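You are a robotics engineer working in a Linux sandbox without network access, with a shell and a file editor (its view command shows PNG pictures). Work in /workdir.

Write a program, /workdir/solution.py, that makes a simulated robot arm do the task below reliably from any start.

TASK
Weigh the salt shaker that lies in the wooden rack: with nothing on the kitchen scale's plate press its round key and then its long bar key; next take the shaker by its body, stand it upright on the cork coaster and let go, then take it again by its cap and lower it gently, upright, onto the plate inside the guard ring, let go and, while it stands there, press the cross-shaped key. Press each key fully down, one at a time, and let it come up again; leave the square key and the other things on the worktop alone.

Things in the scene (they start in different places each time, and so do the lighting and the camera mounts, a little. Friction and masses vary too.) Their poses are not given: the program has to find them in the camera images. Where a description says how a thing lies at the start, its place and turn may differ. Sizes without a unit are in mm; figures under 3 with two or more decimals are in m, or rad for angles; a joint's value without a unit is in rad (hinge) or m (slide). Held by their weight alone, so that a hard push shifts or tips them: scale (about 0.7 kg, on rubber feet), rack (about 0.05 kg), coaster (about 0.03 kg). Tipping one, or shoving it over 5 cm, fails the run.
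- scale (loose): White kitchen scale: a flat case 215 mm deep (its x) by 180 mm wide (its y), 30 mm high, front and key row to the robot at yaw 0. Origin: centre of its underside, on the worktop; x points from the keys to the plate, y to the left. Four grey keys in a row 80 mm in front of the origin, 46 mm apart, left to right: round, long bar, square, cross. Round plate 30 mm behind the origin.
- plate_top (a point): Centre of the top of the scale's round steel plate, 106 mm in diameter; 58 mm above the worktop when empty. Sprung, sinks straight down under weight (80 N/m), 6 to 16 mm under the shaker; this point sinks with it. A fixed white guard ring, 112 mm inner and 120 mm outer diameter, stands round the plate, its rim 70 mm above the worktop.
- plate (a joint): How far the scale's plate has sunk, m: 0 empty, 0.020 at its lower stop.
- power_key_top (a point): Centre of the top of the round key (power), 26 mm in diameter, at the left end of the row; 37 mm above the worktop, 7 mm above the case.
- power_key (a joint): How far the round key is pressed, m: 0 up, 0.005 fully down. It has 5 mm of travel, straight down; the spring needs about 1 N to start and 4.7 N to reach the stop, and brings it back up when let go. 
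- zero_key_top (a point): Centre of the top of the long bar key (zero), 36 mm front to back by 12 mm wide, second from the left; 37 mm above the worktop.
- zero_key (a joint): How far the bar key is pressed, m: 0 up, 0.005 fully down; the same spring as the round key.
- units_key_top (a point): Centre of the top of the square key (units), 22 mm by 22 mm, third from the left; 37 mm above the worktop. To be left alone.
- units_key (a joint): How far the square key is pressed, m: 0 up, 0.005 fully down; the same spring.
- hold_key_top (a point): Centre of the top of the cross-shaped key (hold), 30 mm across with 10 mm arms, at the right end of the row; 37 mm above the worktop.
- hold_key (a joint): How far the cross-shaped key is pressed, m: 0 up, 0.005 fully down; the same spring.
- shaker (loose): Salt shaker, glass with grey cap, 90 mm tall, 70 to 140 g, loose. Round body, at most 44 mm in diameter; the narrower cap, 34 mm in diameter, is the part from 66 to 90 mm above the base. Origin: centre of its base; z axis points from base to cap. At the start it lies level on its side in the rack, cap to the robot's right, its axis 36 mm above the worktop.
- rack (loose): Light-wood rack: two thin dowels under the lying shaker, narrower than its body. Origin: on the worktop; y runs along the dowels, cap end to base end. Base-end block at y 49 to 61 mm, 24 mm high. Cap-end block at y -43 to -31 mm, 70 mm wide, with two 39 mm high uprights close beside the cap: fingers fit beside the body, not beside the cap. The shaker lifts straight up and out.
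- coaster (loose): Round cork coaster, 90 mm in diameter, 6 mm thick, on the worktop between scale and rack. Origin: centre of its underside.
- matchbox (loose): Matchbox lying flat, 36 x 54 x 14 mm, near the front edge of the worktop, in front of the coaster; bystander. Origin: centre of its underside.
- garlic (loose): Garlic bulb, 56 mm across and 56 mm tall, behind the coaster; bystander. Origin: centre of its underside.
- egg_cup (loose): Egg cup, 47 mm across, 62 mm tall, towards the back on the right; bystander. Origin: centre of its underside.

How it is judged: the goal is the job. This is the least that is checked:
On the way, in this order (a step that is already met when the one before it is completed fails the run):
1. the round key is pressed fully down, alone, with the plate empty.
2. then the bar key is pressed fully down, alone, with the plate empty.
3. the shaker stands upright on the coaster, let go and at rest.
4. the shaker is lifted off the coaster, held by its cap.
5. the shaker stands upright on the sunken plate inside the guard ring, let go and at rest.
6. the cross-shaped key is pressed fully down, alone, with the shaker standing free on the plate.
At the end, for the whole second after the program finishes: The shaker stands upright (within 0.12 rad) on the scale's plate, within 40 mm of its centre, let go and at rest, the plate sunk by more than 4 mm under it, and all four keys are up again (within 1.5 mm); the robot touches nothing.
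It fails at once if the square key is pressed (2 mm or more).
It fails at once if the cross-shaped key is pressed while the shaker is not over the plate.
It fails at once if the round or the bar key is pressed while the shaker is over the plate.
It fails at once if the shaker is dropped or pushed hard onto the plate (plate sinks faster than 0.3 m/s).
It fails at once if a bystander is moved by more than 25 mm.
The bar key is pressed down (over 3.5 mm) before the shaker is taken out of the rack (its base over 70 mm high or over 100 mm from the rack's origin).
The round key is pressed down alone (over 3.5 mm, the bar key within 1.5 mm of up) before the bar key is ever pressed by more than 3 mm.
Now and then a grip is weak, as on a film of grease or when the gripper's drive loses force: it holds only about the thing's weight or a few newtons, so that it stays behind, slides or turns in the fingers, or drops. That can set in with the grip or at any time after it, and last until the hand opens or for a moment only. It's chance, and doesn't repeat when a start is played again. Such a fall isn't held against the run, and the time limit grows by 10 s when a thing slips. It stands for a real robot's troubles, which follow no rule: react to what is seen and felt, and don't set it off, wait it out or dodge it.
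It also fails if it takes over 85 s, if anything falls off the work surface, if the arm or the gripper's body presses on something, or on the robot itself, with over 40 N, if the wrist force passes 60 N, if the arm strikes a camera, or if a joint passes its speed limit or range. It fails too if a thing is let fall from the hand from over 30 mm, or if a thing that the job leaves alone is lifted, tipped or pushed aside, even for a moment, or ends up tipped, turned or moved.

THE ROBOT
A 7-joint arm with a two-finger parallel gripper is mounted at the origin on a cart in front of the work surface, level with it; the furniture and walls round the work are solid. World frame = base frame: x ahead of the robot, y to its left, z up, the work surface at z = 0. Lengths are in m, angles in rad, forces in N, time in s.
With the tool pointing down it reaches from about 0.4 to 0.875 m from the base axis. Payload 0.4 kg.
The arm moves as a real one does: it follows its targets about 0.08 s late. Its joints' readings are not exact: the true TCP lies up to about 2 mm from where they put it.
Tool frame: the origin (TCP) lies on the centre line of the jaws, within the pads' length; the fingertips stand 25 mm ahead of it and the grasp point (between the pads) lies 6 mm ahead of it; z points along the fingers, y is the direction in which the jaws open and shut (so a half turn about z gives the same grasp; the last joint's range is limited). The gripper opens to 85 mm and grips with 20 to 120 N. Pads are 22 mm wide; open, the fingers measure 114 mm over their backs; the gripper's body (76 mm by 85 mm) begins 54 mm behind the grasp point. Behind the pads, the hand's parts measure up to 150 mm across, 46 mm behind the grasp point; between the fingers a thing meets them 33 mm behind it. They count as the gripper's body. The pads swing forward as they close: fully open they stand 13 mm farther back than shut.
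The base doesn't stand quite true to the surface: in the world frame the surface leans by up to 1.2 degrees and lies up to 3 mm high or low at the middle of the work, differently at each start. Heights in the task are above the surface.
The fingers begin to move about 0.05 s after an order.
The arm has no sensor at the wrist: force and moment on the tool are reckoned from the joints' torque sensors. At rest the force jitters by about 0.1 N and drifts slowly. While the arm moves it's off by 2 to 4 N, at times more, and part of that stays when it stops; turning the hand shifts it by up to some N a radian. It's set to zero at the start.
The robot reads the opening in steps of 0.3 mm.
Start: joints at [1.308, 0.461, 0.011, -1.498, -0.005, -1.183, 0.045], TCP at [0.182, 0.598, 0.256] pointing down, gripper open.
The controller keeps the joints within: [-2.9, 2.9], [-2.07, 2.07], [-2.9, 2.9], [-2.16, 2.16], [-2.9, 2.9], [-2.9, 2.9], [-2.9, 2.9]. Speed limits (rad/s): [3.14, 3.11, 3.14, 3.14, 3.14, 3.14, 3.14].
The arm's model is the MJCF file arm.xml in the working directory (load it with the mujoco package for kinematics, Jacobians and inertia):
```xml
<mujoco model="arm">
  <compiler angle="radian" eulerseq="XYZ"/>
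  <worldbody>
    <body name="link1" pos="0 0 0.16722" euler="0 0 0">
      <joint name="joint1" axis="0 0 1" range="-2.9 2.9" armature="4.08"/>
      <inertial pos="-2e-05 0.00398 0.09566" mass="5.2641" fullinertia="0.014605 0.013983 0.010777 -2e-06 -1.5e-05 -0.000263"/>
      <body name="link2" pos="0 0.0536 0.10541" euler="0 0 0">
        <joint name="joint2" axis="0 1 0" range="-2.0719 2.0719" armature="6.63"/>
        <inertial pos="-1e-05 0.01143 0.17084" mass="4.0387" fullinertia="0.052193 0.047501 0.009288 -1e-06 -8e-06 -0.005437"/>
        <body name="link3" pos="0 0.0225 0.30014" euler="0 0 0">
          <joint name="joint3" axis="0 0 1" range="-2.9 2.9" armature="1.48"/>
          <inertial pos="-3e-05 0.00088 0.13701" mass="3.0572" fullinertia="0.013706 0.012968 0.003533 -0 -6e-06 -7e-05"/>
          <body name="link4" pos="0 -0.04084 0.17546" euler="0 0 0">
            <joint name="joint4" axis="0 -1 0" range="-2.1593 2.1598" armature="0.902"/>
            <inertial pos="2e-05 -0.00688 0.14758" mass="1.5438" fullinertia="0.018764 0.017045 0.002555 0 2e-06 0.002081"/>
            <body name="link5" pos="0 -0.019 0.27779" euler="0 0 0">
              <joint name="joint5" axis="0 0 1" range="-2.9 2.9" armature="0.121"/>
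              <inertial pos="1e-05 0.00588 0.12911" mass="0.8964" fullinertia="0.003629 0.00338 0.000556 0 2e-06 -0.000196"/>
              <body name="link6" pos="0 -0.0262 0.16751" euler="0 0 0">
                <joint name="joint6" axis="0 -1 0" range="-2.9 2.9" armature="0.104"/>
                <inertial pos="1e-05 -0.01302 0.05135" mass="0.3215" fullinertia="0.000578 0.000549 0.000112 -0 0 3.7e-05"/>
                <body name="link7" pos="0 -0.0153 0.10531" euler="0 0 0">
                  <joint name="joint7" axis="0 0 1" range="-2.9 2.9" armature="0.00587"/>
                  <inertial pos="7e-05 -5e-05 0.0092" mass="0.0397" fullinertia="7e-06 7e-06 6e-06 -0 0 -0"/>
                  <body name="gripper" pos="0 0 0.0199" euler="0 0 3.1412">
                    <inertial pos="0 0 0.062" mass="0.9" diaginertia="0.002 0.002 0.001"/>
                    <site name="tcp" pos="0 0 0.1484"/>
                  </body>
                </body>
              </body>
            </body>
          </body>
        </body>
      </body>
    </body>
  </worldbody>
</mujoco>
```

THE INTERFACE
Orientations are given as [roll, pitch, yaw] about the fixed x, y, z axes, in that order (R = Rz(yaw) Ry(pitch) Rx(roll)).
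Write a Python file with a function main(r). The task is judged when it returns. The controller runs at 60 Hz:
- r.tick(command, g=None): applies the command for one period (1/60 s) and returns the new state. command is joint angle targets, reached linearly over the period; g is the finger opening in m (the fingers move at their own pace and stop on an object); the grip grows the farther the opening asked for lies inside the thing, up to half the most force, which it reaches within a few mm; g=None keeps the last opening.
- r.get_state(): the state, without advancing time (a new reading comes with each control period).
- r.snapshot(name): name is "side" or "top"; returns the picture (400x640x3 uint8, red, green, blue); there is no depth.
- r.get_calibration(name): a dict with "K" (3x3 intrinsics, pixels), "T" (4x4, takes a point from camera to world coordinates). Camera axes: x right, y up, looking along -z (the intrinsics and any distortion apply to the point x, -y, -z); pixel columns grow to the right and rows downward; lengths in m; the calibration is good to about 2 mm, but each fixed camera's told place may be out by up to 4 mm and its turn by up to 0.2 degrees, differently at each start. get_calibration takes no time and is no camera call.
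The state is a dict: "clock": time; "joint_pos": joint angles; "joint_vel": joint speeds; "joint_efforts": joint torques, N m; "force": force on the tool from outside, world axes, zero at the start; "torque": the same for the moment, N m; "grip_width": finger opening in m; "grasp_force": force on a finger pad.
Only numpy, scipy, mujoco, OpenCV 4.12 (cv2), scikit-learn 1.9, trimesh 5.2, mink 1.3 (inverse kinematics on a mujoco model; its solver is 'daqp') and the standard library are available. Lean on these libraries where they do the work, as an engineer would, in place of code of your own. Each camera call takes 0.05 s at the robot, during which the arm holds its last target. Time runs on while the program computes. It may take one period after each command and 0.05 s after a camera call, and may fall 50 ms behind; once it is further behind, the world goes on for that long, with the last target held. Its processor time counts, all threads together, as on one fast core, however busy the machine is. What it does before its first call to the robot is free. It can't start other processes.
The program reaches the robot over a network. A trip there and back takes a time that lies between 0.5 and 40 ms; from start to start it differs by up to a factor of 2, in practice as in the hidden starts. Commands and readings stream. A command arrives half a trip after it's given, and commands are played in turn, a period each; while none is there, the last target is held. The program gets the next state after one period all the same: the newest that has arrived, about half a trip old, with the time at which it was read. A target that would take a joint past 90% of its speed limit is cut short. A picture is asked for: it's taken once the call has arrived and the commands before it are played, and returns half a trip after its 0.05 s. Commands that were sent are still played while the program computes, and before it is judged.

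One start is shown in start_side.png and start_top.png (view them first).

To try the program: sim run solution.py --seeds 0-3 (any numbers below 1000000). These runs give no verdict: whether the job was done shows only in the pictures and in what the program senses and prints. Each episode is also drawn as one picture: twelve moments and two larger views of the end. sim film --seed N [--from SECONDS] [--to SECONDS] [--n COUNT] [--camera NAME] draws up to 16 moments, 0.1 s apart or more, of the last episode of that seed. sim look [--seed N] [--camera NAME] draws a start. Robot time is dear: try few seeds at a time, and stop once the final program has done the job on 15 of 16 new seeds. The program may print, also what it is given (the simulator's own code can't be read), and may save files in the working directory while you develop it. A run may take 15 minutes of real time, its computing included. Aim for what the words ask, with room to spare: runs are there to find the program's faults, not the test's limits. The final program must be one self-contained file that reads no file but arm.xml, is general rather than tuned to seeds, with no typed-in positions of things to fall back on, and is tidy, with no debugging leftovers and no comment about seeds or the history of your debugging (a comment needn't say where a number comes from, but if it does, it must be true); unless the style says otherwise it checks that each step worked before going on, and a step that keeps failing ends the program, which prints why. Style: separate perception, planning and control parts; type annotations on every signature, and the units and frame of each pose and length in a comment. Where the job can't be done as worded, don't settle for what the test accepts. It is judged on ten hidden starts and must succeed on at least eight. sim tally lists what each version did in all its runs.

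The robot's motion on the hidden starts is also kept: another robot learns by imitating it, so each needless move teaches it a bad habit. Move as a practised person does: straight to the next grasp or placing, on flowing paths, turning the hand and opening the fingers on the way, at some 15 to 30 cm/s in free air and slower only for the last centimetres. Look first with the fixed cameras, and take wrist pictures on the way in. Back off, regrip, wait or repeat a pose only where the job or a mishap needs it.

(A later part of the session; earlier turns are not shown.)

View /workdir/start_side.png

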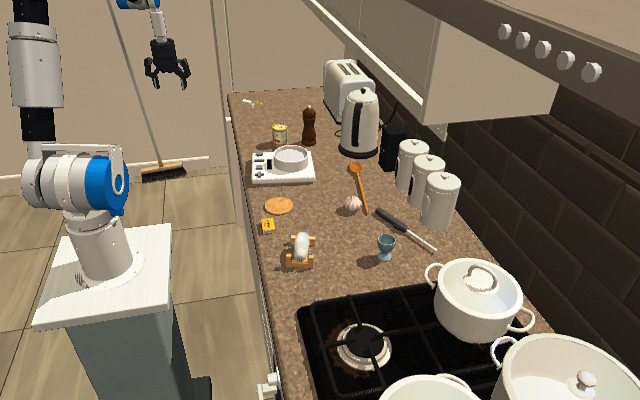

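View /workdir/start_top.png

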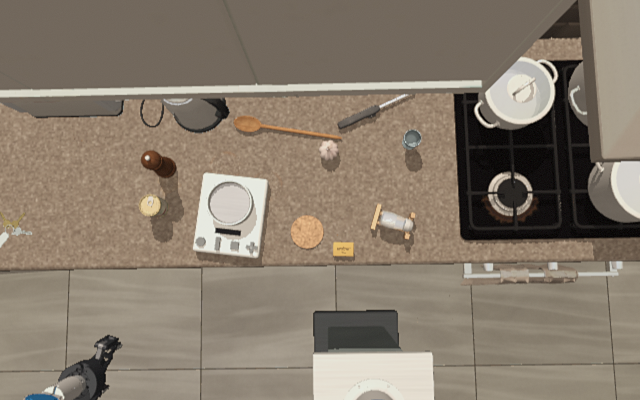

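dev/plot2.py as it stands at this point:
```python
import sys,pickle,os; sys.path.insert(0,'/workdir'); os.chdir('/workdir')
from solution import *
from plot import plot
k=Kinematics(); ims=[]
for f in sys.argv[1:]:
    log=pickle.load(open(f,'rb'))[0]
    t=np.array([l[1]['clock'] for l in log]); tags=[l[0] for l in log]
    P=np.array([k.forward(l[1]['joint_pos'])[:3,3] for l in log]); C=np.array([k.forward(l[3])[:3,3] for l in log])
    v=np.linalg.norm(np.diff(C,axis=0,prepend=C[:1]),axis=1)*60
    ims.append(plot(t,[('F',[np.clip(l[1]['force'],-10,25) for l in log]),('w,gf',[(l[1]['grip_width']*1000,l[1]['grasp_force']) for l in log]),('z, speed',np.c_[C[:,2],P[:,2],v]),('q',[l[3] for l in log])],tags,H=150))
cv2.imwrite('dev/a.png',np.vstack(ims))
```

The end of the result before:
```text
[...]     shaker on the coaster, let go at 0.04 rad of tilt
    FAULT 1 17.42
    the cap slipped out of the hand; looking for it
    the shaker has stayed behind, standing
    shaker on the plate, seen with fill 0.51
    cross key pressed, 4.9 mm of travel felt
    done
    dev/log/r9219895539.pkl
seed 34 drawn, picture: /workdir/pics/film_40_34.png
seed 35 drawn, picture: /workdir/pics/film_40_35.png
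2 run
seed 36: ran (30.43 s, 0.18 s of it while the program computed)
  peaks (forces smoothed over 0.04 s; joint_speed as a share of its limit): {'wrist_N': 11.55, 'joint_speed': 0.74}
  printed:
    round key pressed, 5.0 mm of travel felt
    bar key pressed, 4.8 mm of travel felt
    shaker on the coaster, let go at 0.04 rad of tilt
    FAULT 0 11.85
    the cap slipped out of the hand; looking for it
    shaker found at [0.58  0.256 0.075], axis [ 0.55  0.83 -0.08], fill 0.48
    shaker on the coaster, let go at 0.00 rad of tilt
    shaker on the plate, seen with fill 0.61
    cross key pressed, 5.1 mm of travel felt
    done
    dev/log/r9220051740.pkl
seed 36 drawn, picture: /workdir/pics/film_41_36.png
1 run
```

```bash
cd /workdir; python dev/replay.py hand dev/log/r*.pkl; python dev/plot2.py dev/log/r9219808081.pkl dev/log/r9219900899.pkl;  sim film --seed 32 --from 8.6 --to 12.4 --n 12 --camera top
```

View /workdir/pics/film_41_36.png

View /workdir/dev/a.png

```text
0 799491 10.1 ['top', 'side'] mid [0.502 0.134 0.053] axis [ 0.002 -0.012  1.   ] tilt 0.02 fill 0.82 exp 0.79
1 808081 10.0 ['top', 'side'] mid [0.504 0.126 0.055] axis [ 0.025 -0.176  0.984] tilt 0.17 fill 0.76 exp 0.68
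2 895539 15.6 ['top', 'side'] mid [0.512 0.1   0.054] axis [-0.005  0.029  1.   ] tilt 0.04 fill 0.72 exp 0.72
3 900899 15.5 ['top', 'side'] mid [0.506 0.116 0.052] axis [ 0.002 -0.022  1.   ] tilt 0.02 fill 0.79 exp 0.61
4 051740 9.2 ['top', 'side'] mid [0.54  0.075 0.055] axis [ 0.016 -0.038  0.999] tilt 0.04 fill 0.72 exp 0.65
5 051740 22.6 ['top'] mid [0.539 0.081 0.054] axis [0.004 0.001 1.   ] tilt 0.00 fill 0.71 exp 0.26
picture: /workdir/pics/part_0_32.png
```

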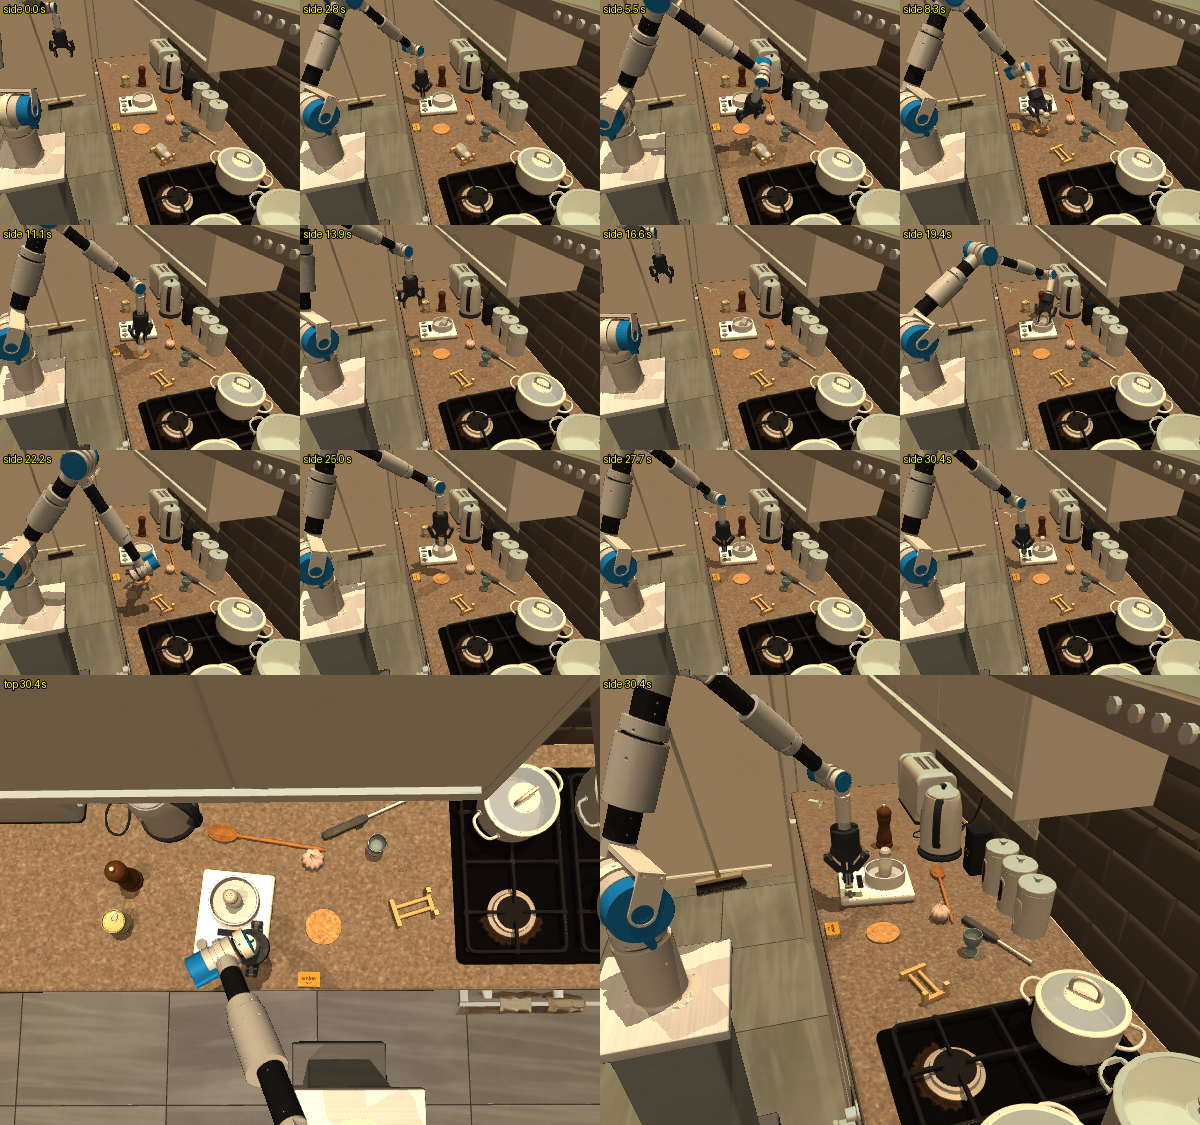

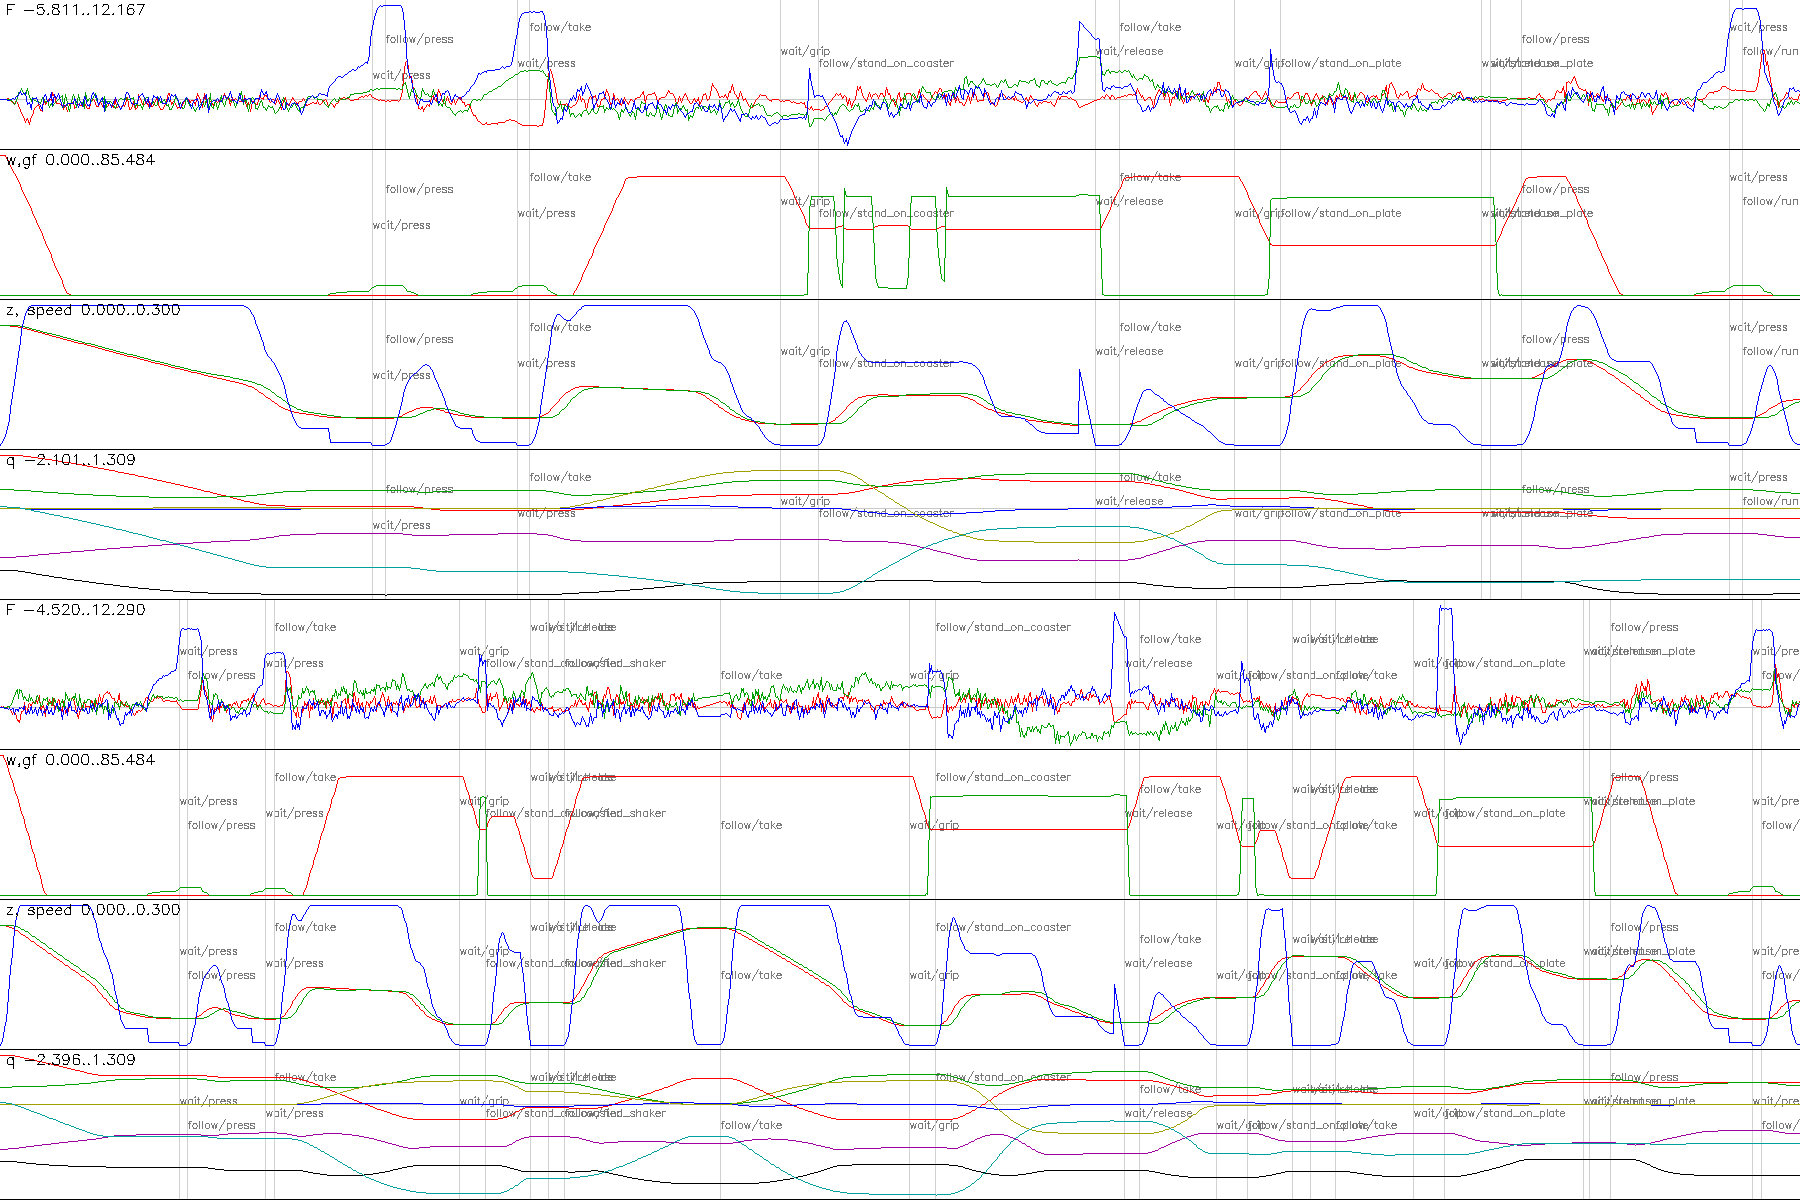

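```bash
cd /workdir; python - <<'E'
import ast,re
src=open('solution.py').read(); t=ast.parse(src)
for n in ast.walk(t):
    if isinstance(n,ast.FunctionDef):
        if n.returns is None or any(a.annotation is None and a.arg!='self' for a in n.args.args): print('unannotated',n.name)
names={n.id for n in ast.walk(t) if isinstance(n,ast.Name) and isinstance(n.ctx,ast.Store)}|{n.name for n in ast.walk(t) if isinstance(n,(ast.FunctionDef,ast.ClassDef))}|{a.name for n in ast.walk(t) if isinstance(n,(ast.Import,ast.ImportFrom)) for a in n.names}
print('once:',[n for n in names if len(re.findall(r'\b%s\b'%n,src))<2])
E
wc -l solution.py; sed -n 1,385p solution.py
```

```bash
cd /workdir; sed -n 612,845p solution.py
```

```text
once: ['numpy', 'main', 'annotations']
1238 solution.py
"""Weigh the salt shaker: switch on and zero the scale, stand the shaker on the coaster,
carry it by its cap onto the plate and press the hold key.

Parts: geometry, perception, planning, control, and the job that joins them.
Units are m, rad, s and N. A Pose is a 4x4 matrix that takes a thing's own coordinates (m)
to the world (base) frame, unless its comment names another frame.
"""
from __future__ import annotations

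import itertools
from collections import deque
from dataclasses import dataclass
from enum import Enum, auto
from functools import partial
from typing import Any, Callable, Iterable

import cv2
import mink
import mujoco
import numpy as np
from scipy.ndimage import convolve1d
from scipy.optimize import least_squares
from scipy.spatial.transform import Rotation

Array = np.ndarray
Pose = np.ndarray

cv2.setNumThreads(1)

# ======================================================================================
# Geometry
# ======================================================================================

# Scale, m, in the scale's frame.
CASE_SIZE = (0.215, 0.180)
CASE_TOP = 0.030
KEY_X = -0.080
KEY_Y = {"round": 0.069, "bar": 0.023, "square": -0.023, "cross": -0.069}
KEY_TOP = 0.037
KEY_TRAVEL = 0.005
PLATE_X = 0.030
PLATE_TOP = 0.058
PLATE_TRAVEL = 0.020
PLATE_SINK = 0.011  # under a shaker of middling weight
RING_INNER, RING_OUTER, RING_TOP = 0.056, 0.060, 0.070

# Coaster, m, in its own frame.
COASTER_RADIUS, COASTER_TOP = 0.045, 0.006

# Rack, m, in its own frame. Blocks and dowels: centre x, centre y, size x, size y, height.
RACK_BLOCKS = ((0.0, 0.055, 0.070, 0.012, 0.024),
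               (0.0, -0.037, 0.070, 0.012, 0.016),
               (0.029, -0.037, 0.012, 0.012, 0.039),
               (-0.029, -0.037, 0.012, 0.012, 0.039))
RACK_DOWELS = ((0.013, 0.009, 0.008, 0.080, 0.019), (-0.013, 0.009, 0.008, 0.080, 0.019))
RACK_SHAKER_BASE = (0.0, 0.045, 0.036)

# Shaker, m, in its own frame. Profiles: height above the base, radius.
BODY_PROFILE = np.array([(0.000, 0.0185), (0.028, 0.022), (0.064, 0.0155)])
CAP_PROFILE = np.array([(0.065, 0.0165), (0.078, 0.0165), (0.086, 0.0125), (0.090, 0.005)])
SHAKER_PROFILE = np.vstack([BODY_PROFILE, CAP_PROFILE])
SHAKER_MIDDLE = 0.045
BODY_RADIUS = 0.022

# Hand, m, in the tool frame.
FINGERTIP = 0.025  # ahead of the TCP, fingers shut
GRASP_POINT = 0.006  # ahead of the TCP
WRIST_BACK = 0.274  # from the TCP back to the sixth joint


class JobError(Exception):
    """A step that cannot be done; the message says why."""


class Mishap(Exception):
    """The shaker is not where it should be and has to be looked for."""

    def __init__(self, message: str, may_stand_at: Pose | None = None) -> None:
        super().__init__(message)
        self.may_stand_at = may_stand_at


def make_pose(position: Any = (0.0, 0.0, 0.0), rotvec: Any = (0.0, 0.0, 0.0)) -> Pose:
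    """Pose from a position (m) and a rotation vector (rad), both in the parent frame."""
    pose = np.eye(4)
    pose[:3, :3] = cv2.Rodrigues(np.array(rotvec, float))[0]
    pose[:3, 3] = position
    return pose


def shifted(pose: Pose, offset: Any) -> Pose:
    """The pose moved by an offset (m, parent frame)."""
    return make_pose(offset) @ pose


def transform(pose: Pose, points: Any) -> Array:
    """Points (..., 3; m) taken from the pose's own frame to its parent frame."""
    return np.asarray(points) @ pose[:3, :3].T + pose[:3, 3]


def unit(vectors: Array) -> Array:
    """Vectors (..., n) scaled to length one."""
    return vectors / np.maximum(np.linalg.norm(vectors, axis=-1, keepdims=True), 1e-9)


def angle_between(a: Array, b: Array) -> float:
    """Angle (rad) between two unit vectors."""
    return float(np.arccos(np.clip(a @ b, -1.0, 1.0)))


def turn_between(a: Pose, b: Pose) -> float:
    """Angle (rad) of the turn from one pose to another."""
    return float(np.arccos(np.clip((np.sum(a[:3, :3] * b[:3, :3]) - 1.0) / 2.0, -1.0, 1.0)))


def shaker_pose(middle: Array, axis: Array) -> Pose:
    """Pose of the shaker, with a level x axis, from its middle (m) and unit axis (both world)."""
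    level = unit(np.cross((0.0, 0.0, 1.0), axis) + (1e-6, 0.0, 0.0))
    pose = make_pose(middle - SHAKER_MIDDLE * axis)
    pose[:3, :3] = np.column_stack([level, np.cross(axis, level), axis])
    return pose


def hand_boxes(opening: float) -> list[tuple[Array, Array]]:
    """Boxes round the hand and wrist at an opening (m), as opposite corners (m, tool frame)."""
    inner, tip = opening / 2.0, FINGERTIP - 0.013 * (opening / 0.085) ** 2
    finger = [((-0.011, inner, tip - 0.038), (0.011, inner + 0.0145, tip)),
              ((-0.014, inner, -0.048), (0.014, inner + 0.032, tip - 0.038))]
    boxes = [(np.multiply(low, (1, side, 1)), np.multiply(high, (1, side, 1)))
             for low, high in finger for side in (1, -1)]
    return boxes + [(np.array([-0.038, -0.043, -WRIST_BACK]), np.array([0.038, 0.043, -0.048]))]


def box_points(low: Array, high: Array, counts: tuple[int, int, int] = (2, 2, 2)) -> Array:
    """A grid of points through a box given by opposite corners (m, any frame)."""
    return np.stack(np.meshgrid(*map(np.linspace, low, high, counts)), axis=-1).reshape(-1, 3)


# ======================================================================================
# Perception
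# ======================================================================================

CAMERAS = ("top", "side")
SEARCH_X, SEARCH_Y = (0.37, 0.80), (-0.32, 0.50)  # stretch of worktop that is searched; m, world
CELL = 0.0025  # m, side of a cell in maps of that stretch
MAP_X, MAP_Y = np.arange(*SEARCH_X, CELL), np.arange(*SEARCH_Y, CELL)
LOG_LEVEL = np.log(np.arange(256, dtype=np.float32) + 8.0)


@dataclass
class Camera:
    intrinsics: Array  # 3x3, pixels
    pose: Pose  # camera in the world frame; it looks along -z

    def project(self, points: Array) -> Array:
        """Pixels (column, row) of points (..., 3; m, world)."""
        local = (points - self.pose[:3, 3]) @ self.pose[:3, :3]
        ray = local[..., :2] / local[..., 2:] * (-1.0, 1.0)
        return ray * np.diag(self.intrinsics)[:2] + self.intrinsics[:2, 2]


def sample(image: Array, pixels: Array) -> Array:
    """Bilinear samples of a one-channel image at pixels (..., 2; column, row)."""
    grid = pixels.astype(np.float32).reshape(-1, pixels.shape[-2], 2)
    values = cv2.remap(image, grid, None, cv2.INTER_LINEAR, borderMode=cv2.BORDER_REPLICATE)
    return values.reshape(pixels.shape[:-1])


def map_points(height: float) -> Array:
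    """The map's cells (rows along x, columns along y) as points at a height (m, world)."""
    return np.stack(np.broadcast_arrays(MAP_X[:, None], MAP_Y[None, :], height), axis=-1)


class View:
    """A picture as log ratios to the worktop's colour, so that the lighting drops out.

    tint: blue over red; above 0 for white and grey things, and hardly changed by shadows.
    light: brightness.
    warmth: bright and yellow; above 0 for wood and cork.
    """

    def __init__(self, image: Array, camera: Camera) -> None:
        red, green, blue = (cv2.LUT(channel, LOG_LEVEL) for channel in cv2.split(image))
        self.camera = camera
        self.tint, self.light = blue - red, (red + green + blue) / 3.0
        worktop = camera.project(map_points(0.0)[::4, ::4])
        self.tint -= np.median(sample(self.tint, worktop))
        self.light -= np.median(sample(self.light, worktop))
        self.warmth = 0.4 * np.clip(self.light, 0.0, 0.4) - self.tint

    def maps(self, height: float) -> tuple[Array, Array, Array]:
        """Tint, light and warmth, resampled on the map's cells at a height (m, world)."""
        pixels = self.camera.project(map_points(height))
        return sample(self.tint, pixels), sample(self.light, pixels), sample(self.warmth, pixels)


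def maximise(score: Callable[[Array], Array], start: Array, spread: Array,
             rounds: int = 6, count: int = 96) -> tuple[Array, float]:
    """Cross-entropy search on a score that takes a batch of guesses; returns the best and its score."""
    noise = np.random.default_rng(0).standard_normal((rounds, count, len(start)))
    noise[:, 0] = 0.0
    for draw in noise:
        guesses = start + draw * spread
        elite = guesses[np.argsort(score(guesses))[-count // 8:]]
        start, spread = elite.mean(axis=0), 0.35 * spread + 0.65 * elite.std(axis=0)
    return start, float(score(start[None])[0])


@dataclass
class Prism:
    """Upright prism whose outline shows as a step in one channel of a view."""
    points: Array  # (n, 2) along the outline; m, the thing's frame
    normals: Array  # (n, 2) outward
    bottom: float  # m above the worktop
    top: float
    channel: str
    sign: float  # +1 where the channel is higher inside than outside


def circle(x: float, y: float, radius: float, count: int) -> tuple[Array, Array]:
    """Outline points (m, the thing's frame) and outward normals of a circle."""
    angles = np.linspace(0.0, 2.0 * np.pi, count, endpoint=False)
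    normals = np.stack([np.cos(angles), np.sin(angles)], axis=1)
    return (x, y) + radius * normals, normals


def rectangle(x: float, y: float, size_x: float, size_y: float, step: float) -> tuple[Array, Array]:
    """Outline points (m, the thing's frame), a step (m) apart, and outward normals of a rectangle."""
    size, points, normals = np.array([size_x, size_y]), [], []
    for normal in np.array([(1.0, 0.0), (-1.0, 0.0), (0.0, 1.0), (0.0, -1.0)]):
        along = np.abs(normal[::-1])
        count = max(2, round(size @ along / step))
        for share in np.linspace(-0.38, 0.38, count):
            points.append((x, y) + size * (normal / 2.0 + share * along))
            normals.append(normal)
    return np.array(points), np.array(normals)


def key_prism(outline: tuple[Array, Array]) -> Prism:
    """A grey key on the white case."""
    return Prism(*outline, CASE_TOP, KEY_TOP, "light", -1.0)


OUTLINES = {
    "scale": [Prism(*rectangle(0.0, 0.0, *CASE_SIZE, 0.012), 0.003, CASE_TOP - 0.001, "tint", 1.0),
              key_prism(circle(KEY_X, KEY_Y["round"], 0.013, 12)),
              key_prism(rectangle(KEY_X, KEY_Y["bar"], 0.036, 0.012, 0.007)),
              key_prism(rectangle(KEY_X, KEY_Y["square"], 0.022, 0.022, 0.007)),
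              key_prism(circle(KEY_X, KEY_Y["cross"], 0.015, 4))],
    "coaster": [Prism(*circle(0.0, 0.0, COASTER_RADIUS, 60), 0.0, COASTER_TOP, "warmth", 1.0)],
    "rack": [Prism(*rectangle(*block[:4], 0.004), 0.0, block[4], "warmth", 1.0) for block in RACK_BLOCKS],
}
OUTLINE_HEIGHT = {"scale": 0.022, "coaster": 0.003, "rack": 0.025}  # m above the worktop, mean
PROFILE_HEIGHTS = np.linspace(0.002, 0.084, 14)  # m above the shaker's base
PROFILE_RADII = np.interp(PROFILE_HEIGHTS, *SHAKER_PROFILE.T)


def outline_edges(name: str, view: View, place: Array, holds_shaker: bool) -> list[tuple[Array, Array, Array]]:
    """A thing's silhouette from about a place (x, y in m, yaw; world), as groups of:
    the signed image, points (m, the thing's frame) and their outward normals."""
    eye = transform(np.linalg.inv(make_pose((*place[:2], 0.0), (0.0, 0.0, place[2]))), view.camera.pose[:3, 3])
    edges = []
    for prism in OUTLINES[name]:
        faces_camera = np.sum((eye[:2] - prism.points) * prism.normals, axis=1) > 0.0
        points = np.column_stack([prism.points, np.where(faces_camera, prism.bottom, prism.top)])
        edges.append((prism.sign * getattr(view, prism.channel), points, np.pad(prism.normals, ((0, 0), (0, 1)))))
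    if name == "rack" and holds_shaker:
        axis = np.array([0.0, -1.0, 0.0])
        centres = RACK_SHAKER_BASE + PROFILE_HEIGHTS[:, None] * axis
        for index, (image, points, normals) in enumerate(edges):
            off_ray = np.linalg.norm(np.cross(unit(points - eye)[:, None], centres - eye), axis=-1)
            in_sight = np.all(off_ray > PROFILE_RADII, axis=1)
            edges[index] = (image, points[in_sight], normals[in_sight])
        across = unit(np.cross(axis, eye - centres))
        normals = np.vstack([across, -across])
        edges.append((view.tint, np.vstack([centres, centres]) + np.tile(PROFILE_RADII, 2)[:, None] * normals, normals))
    return [edge for edge in edges if len(edge[1])]


def fit_outline(name: str, view: View, place: Array, spread: float, holds_shaker: bool = True) -> tuple[Array, float]:
    """Refine a place (x, y in m, yaw; world, on z = 0) within about a spread (m) by the
    contrast across the thing's outline; returns the place and the mean contrast."""
    edges = outline_edges(name, view, place, holds_shaker)

    def contrast(places: Array, reach: float) -> Array:
        cos, sin = np.cos(places[:, 2:]), np.sin(places[:, 2:])
        steps = []
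        for image, points, normals in edges:
            x, y, z = np.vstack([points - reach * normals, points + reach * normals]).T
            world = np.stack(np.broadcast_arrays(places[:, :1] + cos * x - sin * y,
                                                 places[:, 1:2] + sin * x + cos * y, z), axis=-1)
            inside, outside = np.split(sample(image, view.camera.project(world)), 2, axis=1)
            steps.append(np.clip(inside - outside, -0.4, 0.4))
        return np.hstack(steps).mean(axis=1)

    place, _ = maximise(lambda p: contrast(p, 0.004), place, np.array([spread, spread, 0.04]), 4, 64)
    return maximise(lambda p: contrast(p, 0.0015), place, np.array([0.001, 0.001, 0.01]), 4, 48)


def best_match(feature: Array, template: Array) -> tuple[float, Array]:
    """Best correlation of a centred template with a map, and where it is (x, y; m, world)."""
    response = cv2.filter2D(feature, -1, template.astype(np.float32), borderType=cv2.BORDER_CONSTANT)
    row, column = np.unravel_index(np.argmax(response), response.shape)
    return float(response[row, column]), np.array([MAP_X[row], MAP_Y[column]])


def rough_places(view: View) -> dict[str, Array]:
    """Rough places (x, y in m, yaw; world) of scale, coaster and rack in the view from above."""
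    tint, light, warmth = view.maps(CASE_TOP)
    pale = ((tint > 0.08) & (light > 0.05)).astype(np.uint8)
    blobs, _ = cv2.findContours(cv2.morphologyEx(pale, cv2.MORPH_OPEN, np.ones((3, 3), np.uint8)),
                                cv2.RETR_EXTERNAL, cv2.CHAIN_APPROX_SIMPLE)
    if not blobs:
        raise JobError("the scale is not in the picture")
    case = max(blobs, key=cv2.contourArea)
    corners = cv2.boxPoints(cv2.minAreaRect(case))[:, ::-1] * CELL + (MAP_X[0], MAP_Y[0])
    depth = max(corners[1] - corners[0], corners[2] - corners[1], key=np.linalg.norm)
    places = {"scale": np.array([*corners.mean(axis=0), np.arctan(depth[1] / depth[0])])}

    x, y = np.mgrid[-30:31, -30:31] * CELL
    glass_less_wood = (np.clip(tint, 0.0, 0.12) - np.clip(warmth, 0.0, 0.12)) * (light > -0.1)
    cv2.drawContours(glass_less_wood, [cv2.convexHull(case)], -1, 0.0, cv2.FILLED)
    matches = []
    for yaw in np.arange(-0.9, 0.91, 0.1):
        u, v = np.cos(yaw) * x + np.sin(yaw) * y, np.cos(yaw) * y - np.sin(yaw) * x
        radius = np.interp(RACK_SHAKER_BASE[1] - v, *SHAKER_PROFILE.T, left=0.0, right=0.0)
        template = 1.5 * (np.abs(u) < radius) - 0.5 * ((np.abs(u) < radius + 0.01) & (radius > 0))
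        for block_x, block_y, size_x, size_y, _ in RACK_BLOCKS:
            template[(np.abs(u - block_x) < size_x / 2) & (np.abs(v - block_y) < size_y / 2)] = -1.5
        matches.append((*best_match(glass_less_wood, template), yaw))
    _, position, yaw = max(matches, key=lambda match: match[0])
    places["rack"] = np.array([*position, yaw])

    warmth = np.clip(view.maps(COASTER_TOP)[2], 0.0, 0.12)
    radius = np.hypot(x, y)
    _, position = best_match(warmth, 2.0 * (radius < COASTER_RADIUS) - 1.0 * (radius < COASTER_RADIUS + 0.012))
    places["coaster"] = np.array([*position, 0.0])
    return places


class Survey:
    """Poses of scale, coaster and rack, fused from both cameras and from what the hand touches.

    Unknowns: the things' places, the worktop's height and lean, and each camera's error of
    place and turn; the last two are held by priors from their stated tolerances.
    """

    THINGS = ("scale", "coaster", "rack")
    MIN_CONTRAST = 0.04
    PIXEL_NOISE = 0.35
    TOUCH_NOISE = 0.001  # m
    PRIOR = np.array([0.002, 0.011, 0.011] + 2 * (3 * [0.002] + 3 * [0.0017]))  # m and rad

    def __init__(self, views: dict[str, View]) -> None:
        self.views = views
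        self.pixels: dict[str, list[Array]] = {name: [] for name in CAMERAS}
        self.places = np.zeros((3, 3))  # x, y (m) and yaw (rad) of each thing in the first view from above
        self.nudges = np.zeros((3, 3))  # their changes since
        self.touches: list[tuple[Array, float]] = []  # point (m, world), its height (m)
        rough = rough_places(views["top"])
        for index, thing in enumerate(self.THINGS):
            from_top, contrast = fit_outline(thing, views["top"], rough[thing], 0.003)
            if contrast < self.MIN_CONTRAST:
                raise JobError(f"the {thing} cannot be made out in the picture")
            from_side, _ = fit_outline(thing, views["side"], from_top, 0.007)
            for name, place in zip(CAMERAS, (from_top, from_side)):
                self.pixels[name].append(views[name].camera.project(np.array([*place[:2], OUTLINE_HEIGHT[thing]])))
            self.places[index] = (*from_top[:2], 0.8 * from_top[2] + 0.2 * from_side[2])
        self.middle = np.append(self.places[:, :2].mean(axis=0), 0.0)  # m, world
        self.unknowns = np.concatenate([np.zeros(len(self.PRIOR)), self.places[:, :2].ravel()])
        self._solve()
        self.shaker_start = self.shaker_in_rack()

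    def add_touch(self, point: Array, height: float) -> None:
        """Use a touched point (m, world) of known height above the worktop (m)."""
        self.touches.append((point, height))
        self._solve()

    def refit(self, thing: str, view: View) -> None:
        """Follow a thing that may have been nudged, in a new view from above."""
        index = self.THINGS.index(thing)
        place, contrast = fit_outline(thing, view, self.places[index], 0.006, holds_shaker=False)
        if contrast > self.MIN_CONTRAST:
            self.nudges[index] = place - self.places[index]
            self._solve()
```

```text
            too_steep = np.maximum(np.abs(axes @ up) - 0.5, 0.0)
            return self._score(middles, axes)[0] - 8000.0 * sunk - 500.0 * too_steep

        headings = np.pad(circle(0.0, 0.0, 1.0, 16)[1], ((0, 0), (0, 1)))
        grid = np.array([[*(floor + BODY_RADIUS * up), *axis] for floor in floors for axis in headings])
        fits = [maximise(score, start * np.repeat([1, flip], 3), np.repeat([0.006, 0.15], 3), 9)
                for start in grid[np.argsort(score(grid))[-2:]] for flip in (1, -1)]
        best, _ = max(fits, key=lambda fit: fit[1])
        return shaker_pose(best[:3], unit(best[3:]))


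# ======================================================================================
# Planning
# ======================================================================================

PERIOD = 1.0 / 60.0  # s
UPRIGHT = 0.22  # rad; let go within this tilt, the shaker settles on its base
FAST, BRISK, SLOW, TOUCHING = 0.30, 0.18, 0.06, 0.025  # m/s
TURN_RATE = 1.3  # rad/s
BUMP_FORCE = 12.0  # N
SHUT, NARROW, OPEN, WIDE = 0.0, 0.058, 0.072, 0.085  # m, openings
BODY_HOLD = 0.034  # m above the shaker's base: the pads span its belly and its centre of mass
CAP_HOLD = 0.070  # m above the shaker's base, of the fingertips
POINT_DOWN = make_pose(rotvec=(np.pi / np.sqrt(2.0), np.pi / np.sqrt(2.0), 0.0))  # jaws along x
HALF_TURN = make_pose(rotvec=(0.0, 0.0, np.pi))


@dataclass
class Waypoint:
    pose: Pose  # of the TCP
    speed: float = FAST  # m/s on the leg that leads here
    blend: float = 0.0  # m before and after it over which the corner is rounded
    opening: float | None = None  # m, ordered as that leg begins
    touch_force: float = BUMP_FORCE  # N; an upward jump of this much on that leg ends the move


class Trajectory:
    """Waypoints as one smooth motion, sampled each period."""

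    WINDOW = np.hanning(21) / np.hanning(21).sum()

    def __init__(self, start: Pose, waypoints: list[Waypoint]) -> None:
        self.waypoints = waypoints
        points, legs = self._rounded(start)
        steps = np.diff(points, axis=0)
        speeds = np.array([waypoint.speed for waypoint in waypoints])[legs[1:]]
        durations = np.maximum(np.linalg.norm(steps[:, :3], axis=1) / speeds,
                               2.0 * np.linalg.norm(steps[:, 3:], axis=1) / TURN_RATE)
        times = np.concatenate([[0.0], np.cumsum(durations + 1e-6)])
        margin = len(self.WINDOW) // 2
        ticks = np.arange(1 - margin, times[-1] / PERIOD + margin) * PERIOD
        samples = np.column_stack([np.interp(ticks, times, column) for column in points.T])
        self.samples = convolve1d(samples, self.WINDOW, axis=0, mode="nearest")
        self.legs = legs[np.minimum(np.searchsorted(times, ticks), len(legs) - 1)]
        self.end = len(ticks) - 1

    def _rounded(self, start: Pose) -> tuple[Array, Array]:
        """Points (position in m and quaternion, world) with rounded corners, and the leg of each."""
        poses = np.array([start] + [waypoint.pose for waypoint in self.waypoints])
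        quaternions = Rotation.from_matrix(poses[:, :3, :3]).as_quat()
        flips = np.where(np.sum(quaternions[1:] * quaternions[:-1], axis=1) < 0.0, -1.0, 1.0)
        quaternions[1:] *= np.cumprod(flips)[:, None]
        knots = np.hstack([poses[:, :3, 3], quaternions])
        lengths = np.linalg.norm(np.diff(knots[:, :3], axis=0), axis=1) + 1e-6
        blends = np.array([0.0] + [waypoint.blend for waypoint in self.waypoints[:-1]] + [0.0])
        room = 1.0 / np.maximum(lengths, blends[:-1] + blends[1:])
        t = np.linspace(0.0, 1.0, 13)[:, None]
        points, legs = [knots[:1]], [0]
        for index in range(1, len(knots) - 1):
            corner = knots[index]
            before = corner + (knots[index - 1] - corner) * blends[index] * room[index - 1]
            after = corner + (knots[index + 1] - corner) * blends[index] * room[index]
            points.append((1 - t) ** 2 * before + 2 * t * (1 - t) * corner + t ** 2 * after)
            legs += 7 * [index - 1] + 6 * [index]
        return np.vstack(points + [knots[-1:]]), np.array(legs + [len(knots) - 2])

    def at(self, tick: float) -> tuple[Pose, Waypoint]:
        """The TCP's pose after a number of periods, and the waypoint it is heading for."""
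        index = min(int(tick), self.end - 1)
        point = self.samples[index] + (tick - index) * (self.samples[index + 1] - self.samples[index])
        return make_pose(point[:3], Rotation.from_quat(point[3:]).as_rotvec()), self.waypoints[self.legs[index]]


class Kinematics:
    """The arm's forward and inverse kinematics; the spare freedom keeps the elbow up."""

    def __init__(self) -> None:
        model = mujoco.MjModel.from_xml_path("arm.xml")
        self.configuration = mink.Configuration(model)
        self.tool = mink.FrameTask("tcp", "site", position_cost=1.0, orientation_cost=0.3)
        self.elbow = mink.PostureTask(model, cost=np.array([0, 0, 0.003, 0, 0, 0, 0]), gain=0.1)
        self.elbow.set_target(np.zeros(model.nq))
        self.limits = [mink.ConfigurationLimit(model, min_distance_from_limits=0.02)]

    def forward(self, joints: Array) -> Pose:
        """The TCP's pose at joint angles (rad)."""
        self.configuration.update(joints)
        return self.configuration.get_transform_frame_to_world("tcp", "site").as_matrix()

    def inverse(self, pose: Pose, joints: Array, iterations: int = 2) -> Array:
        """Joint angles (rad) near those given that put the TCP at a pose."""
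        self.configuration.update(joints)
        self.tool.set_target(mink.SE3.from_matrix(pose))
        for _ in range(iterations):
            step = mink.solve_ik(self.configuration, [self.tool, self.elbow], 1.0, "daqp",
                                 damping=1e-5, limits=self.limits)
            self.configuration.integrate_inplace(step, 1.0)
        return self.configuration.q

    def can_follow(self, trajectory: Trajectory, joints: Array) -> bool:
        """Whether the arm can follow a trajectory from joint angles (rad), within its limits."""
        for tick in range(trajectory.end % 10, trajectory.end + 1, 10):
            pose, before = trajectory.at(tick)[0], joints
            joints = self.inverse(pose, joints)
            reached = self.forward(joints)
            if (np.linalg.norm(reached[:3, 3] - pose[:3, 3]) > 0.003 or turn_between(reached, pose) > 0.03
                    or np.max(np.abs(joints - before)) > 0.8):
                return False
        return True


class Planner:
    """Chooses grasps and paths. Each plan starts from the arm's joint targets (rad)."""

    SHOULDER = np.array([0.0, 0.0, 0.273])  # m, world
    WRIST_REACH = (0.445, 0.88)  # m from the shoulder
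    WRIST_MAX_X = 0.72  # m, world; keeps the wrist in front of the wall cupboard and the tall things under it
    LOOKOUT = make_pose((0.31, 0.24, 0.25)) @ POINT_DOWN  # hand out of both cameras' way

    def __init__(self, kinematics: Kinematics, survey: Survey) -> None:
        self.kinematics, self.survey = kinematics, survey
        self.heights = HeightMap(survey)
        self.wary = False  # set after a mishap: more holds are weighed and the slow stretches are longer

    # ---- keys

    def key_pose(self, key: str, hand: Pose) -> Pose:
        """The TCP's pose with shut fingertips on a key, leaning only as far as the elbow needs."""
        top = self.survey.scale @ make_pose((KEY_X, KEY_Y[key], KEY_TOP)) @ POINT_DOWN
        top = min(top, top @ HALF_TURN, key=lambda pose: turn_between(pose, hand))
        lean = max(0.0, self.WRIST_REACH[0] + 0.01 - np.hypot(*top[:2, 3])) / (WRIST_BACK + FINGERTIP)
        top[:3, :3] = make_pose(rotvec=lean * unit(np.cross(self.survey.up, top[:3, 3])))[:3, :3] @ top[:3, :3]
        return top @ make_pose((0.0, 0.0, -FINGERTIP))

    def to_key(self, joints: Array, key: str) -> Trajectory:
        """From afar, from the next key or from the shaker's cap, onto a key and through its travel."""
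        raised, hand = self.survey.raised, self.kinematics.forward(joints)
        top = self.key_pose(key, hand)
        above = float((hand[:3, 3] - top[:3, 3]) @ self.survey.up)
        if above < 0.01:
            way = [Waypoint(raised(hand, 0.024), BRISK, 0.018), Waypoint(raised(top, 0.019), BRISK, 0.012)]
        elif self.survey.from_plate(hand[:3, 3]) < RING_OUTER:
            way = [Waypoint(raised(hand, 0.042), BRISK, 0.012),
                   Waypoint(raised(top, above + 0.042), FAST, 0.08, SHUT)]
        else:
            over = raised(top, 0.06)
            way = [Waypoint(self._round_base(hand, over), FAST, 0.3, SHUT), Waypoint(over, FAST, 0.045)]
        doubt = 0.006 if self.survey.touches else 0.012
        return Trajectory(hand, way + [Waypoint(raised(top, doubt), BRISK),
                                       Waypoint(raised(top, -KEY_TRAVEL - 0.008), 0.035)])

    # ---- shaker

    def to_body(self, joints: Array, shaker: Pose) -> Trajectory:
        """To a hold on the shaker's body, slanted so that the hand can then stand it up. A fallen
        shaker may leave room only for a poorer hold: nearer an end, shallower or less slanted."""
        hand, up = self.kinematics.forward(joints), self.survey.up
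        if self.survey.tilt_of(shaker) < UPRIGHT:
            choices = (np.arange(0, 360, 15), (55, 65), (BODY_HOLD, 0.044), (0.002,), (OPEN,))
        elif self.wary:
            choices = ((0, 180, 15, -15, 165, 195), (55, 66, 90, 115), (BODY_HOLD, 0.024, 0.044, 0.014, 0.056, 0.074),
                       (0.002, 0.007, 0.012), (OPEN, NARROW))
        else:
            choices = ((0, 180), (55, 66), (BODY_HOLD,), (0.002, 0.007), (OPEN,))
        options = []
        # spin about the shaker's axis and slant from it, towards the cap (degrees); height of the hold over
        # the base, how far the grasp point stays short of the axis, and opening (m)
        for spin, slant, hold, short, opening in itertools.product(*choices):
            grasp = (shaker @ make_pose((0.0, 0.0, hold), (0.0, 0.0, np.radians(spin)))
                     @ make_pose(rotvec=(np.radians(slant), 0.0, 0.0)) @ POINT_DOWN
                     @ make_pose((0.0, 0.0, -GRASP_POINT - short)))
            meets_palm = transform(np.linalg.inv(grasp) @ shaker, (0.0, 0.0, 0.076))[2] < -0.022
            if grasp[:3, 2] @ up < -0.35 and not meets_palm:
                needs_second_hold = slant > 70 or hold < 0.02
                cost = (0.02 * (slant - 55) + 1.5 * needs_second_hold + 2.0 * abs(grasp[:3, 1] @ up)
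                        + 40.0 * (short + abs(hold - BODY_HOLD)) + 20.0 * (OPEN - opening))
                options += [(cost, grasp, opening), (cost, grasp @ HALF_TURN, opening)]
        return self._choose(joints, options, "the shaker's body", partial(self._reach, hand))

    def to_cap(self, joints: Array, shaker: Pose) -> Trajectory:
        """To a hold from above on the standing shaker's cap."""
        hand = self.kinematics.forward(joints)
        tips = self.survey.level_at(transform(shaker, (0.0, 0.0, CAP_HOLD + FINGERTIP)))
        options = [(0.0, pose @ POINT_DOWN, OPEN) for pose in self._spun(tips, hand[:3, 1])]

        def path(grasp: Pose, opening: float) -> list[Waypoint]:
            if np.linalg.norm(hand[:2, 3] - grasp[:2, 3]) > 0.08:
                return self._reach(hand, grasp, opening)
            if hand[2, 3] > grasp[2, 3] - 0.005:
                return [Waypoint(self.survey.raised(grasp, 0.03), BRISK, 0.006, opening), Waypoint(grasp, 0.1)]
            # The open fingers are still round the shaker: they swing up along it.
            swing = self._between(hand, grasp)
            return [Waypoint(self.survey.raised(swing, 0.02), BRISK, 0.04), Waypoint(grasp, BRISK, 0.0, opening)]

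        return self._choose(joints, options, "the shaker's cap", path)

    def to_coaster(self, joints: Array, in_hand: Pose, standing: bool) -> Trajectory:
        """Carries the shaker (pose in the tool frame) down onto the coaster: standing, or else lying
        with its cap to the right, for a better hold."""
        hand, up = self.kinematics.forward(joints), self.survey.up
        middle = transform(in_hand, (0.0, 0.0, SHAKER_MIDDLE))
        centre = transform(self.survey.coaster, (0.0, 0.0, COASTER_TOP + (SHAKER_MIDDLE if standing else BODY_RADIUS)))
        options = []
        for frame in self._spun(self.survey.level_at(centre), hand[:3, 1]):
            if standing:
                axis, cost = up, 0.0
            else:
                axis = frame[:3, 1] * np.sign(frame[:3, 1] @ (0.0, -1.0, 0.0))
                cost = 3.0 * angle_between(axis, np.array([0.0, -1.0, 0.0]))
            turn, _ = Rotation.align_vectors([axis, frame[:3, 0]], [in_hand[:3, 2], (0.0, 1.0, 0.0)], [np.inf, 1.0])
            pose = make_pose(centre, turn.as_rotvec())
            if pose[:3, 2] @ up < -0.25:
                options.append((cost, pose @ make_pose(-middle), NARROW))

        def path(down: Pose, _: float) -> list[Waypoint]:
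            raised, doubt = self.survey.raised, 0.05 if self.wary else 0.03
            if np.linalg.norm(hand[:3, 3] - down[:3, 3]) < 0.04 and turn_between(hand, down) < 0.8:
                way = [Waypoint(raised(hand, 0.03), BRISK, 0.012), Waypoint(raised(down, 0.035), BRISK, 0.006)]
            else:
                way = self._over(hand, down, 0.066, doubt + 0.015) + [Waypoint(raised(down, doubt), BRISK)]
            return way + [Waypoint(raised(down, 0.006), SLOW, touch_force=6.0),
                          Waypoint(raised(down, -0.010), TOUCHING, touch_force=4.0)]

        return self._choose(joints, options, "the coaster", path)
```

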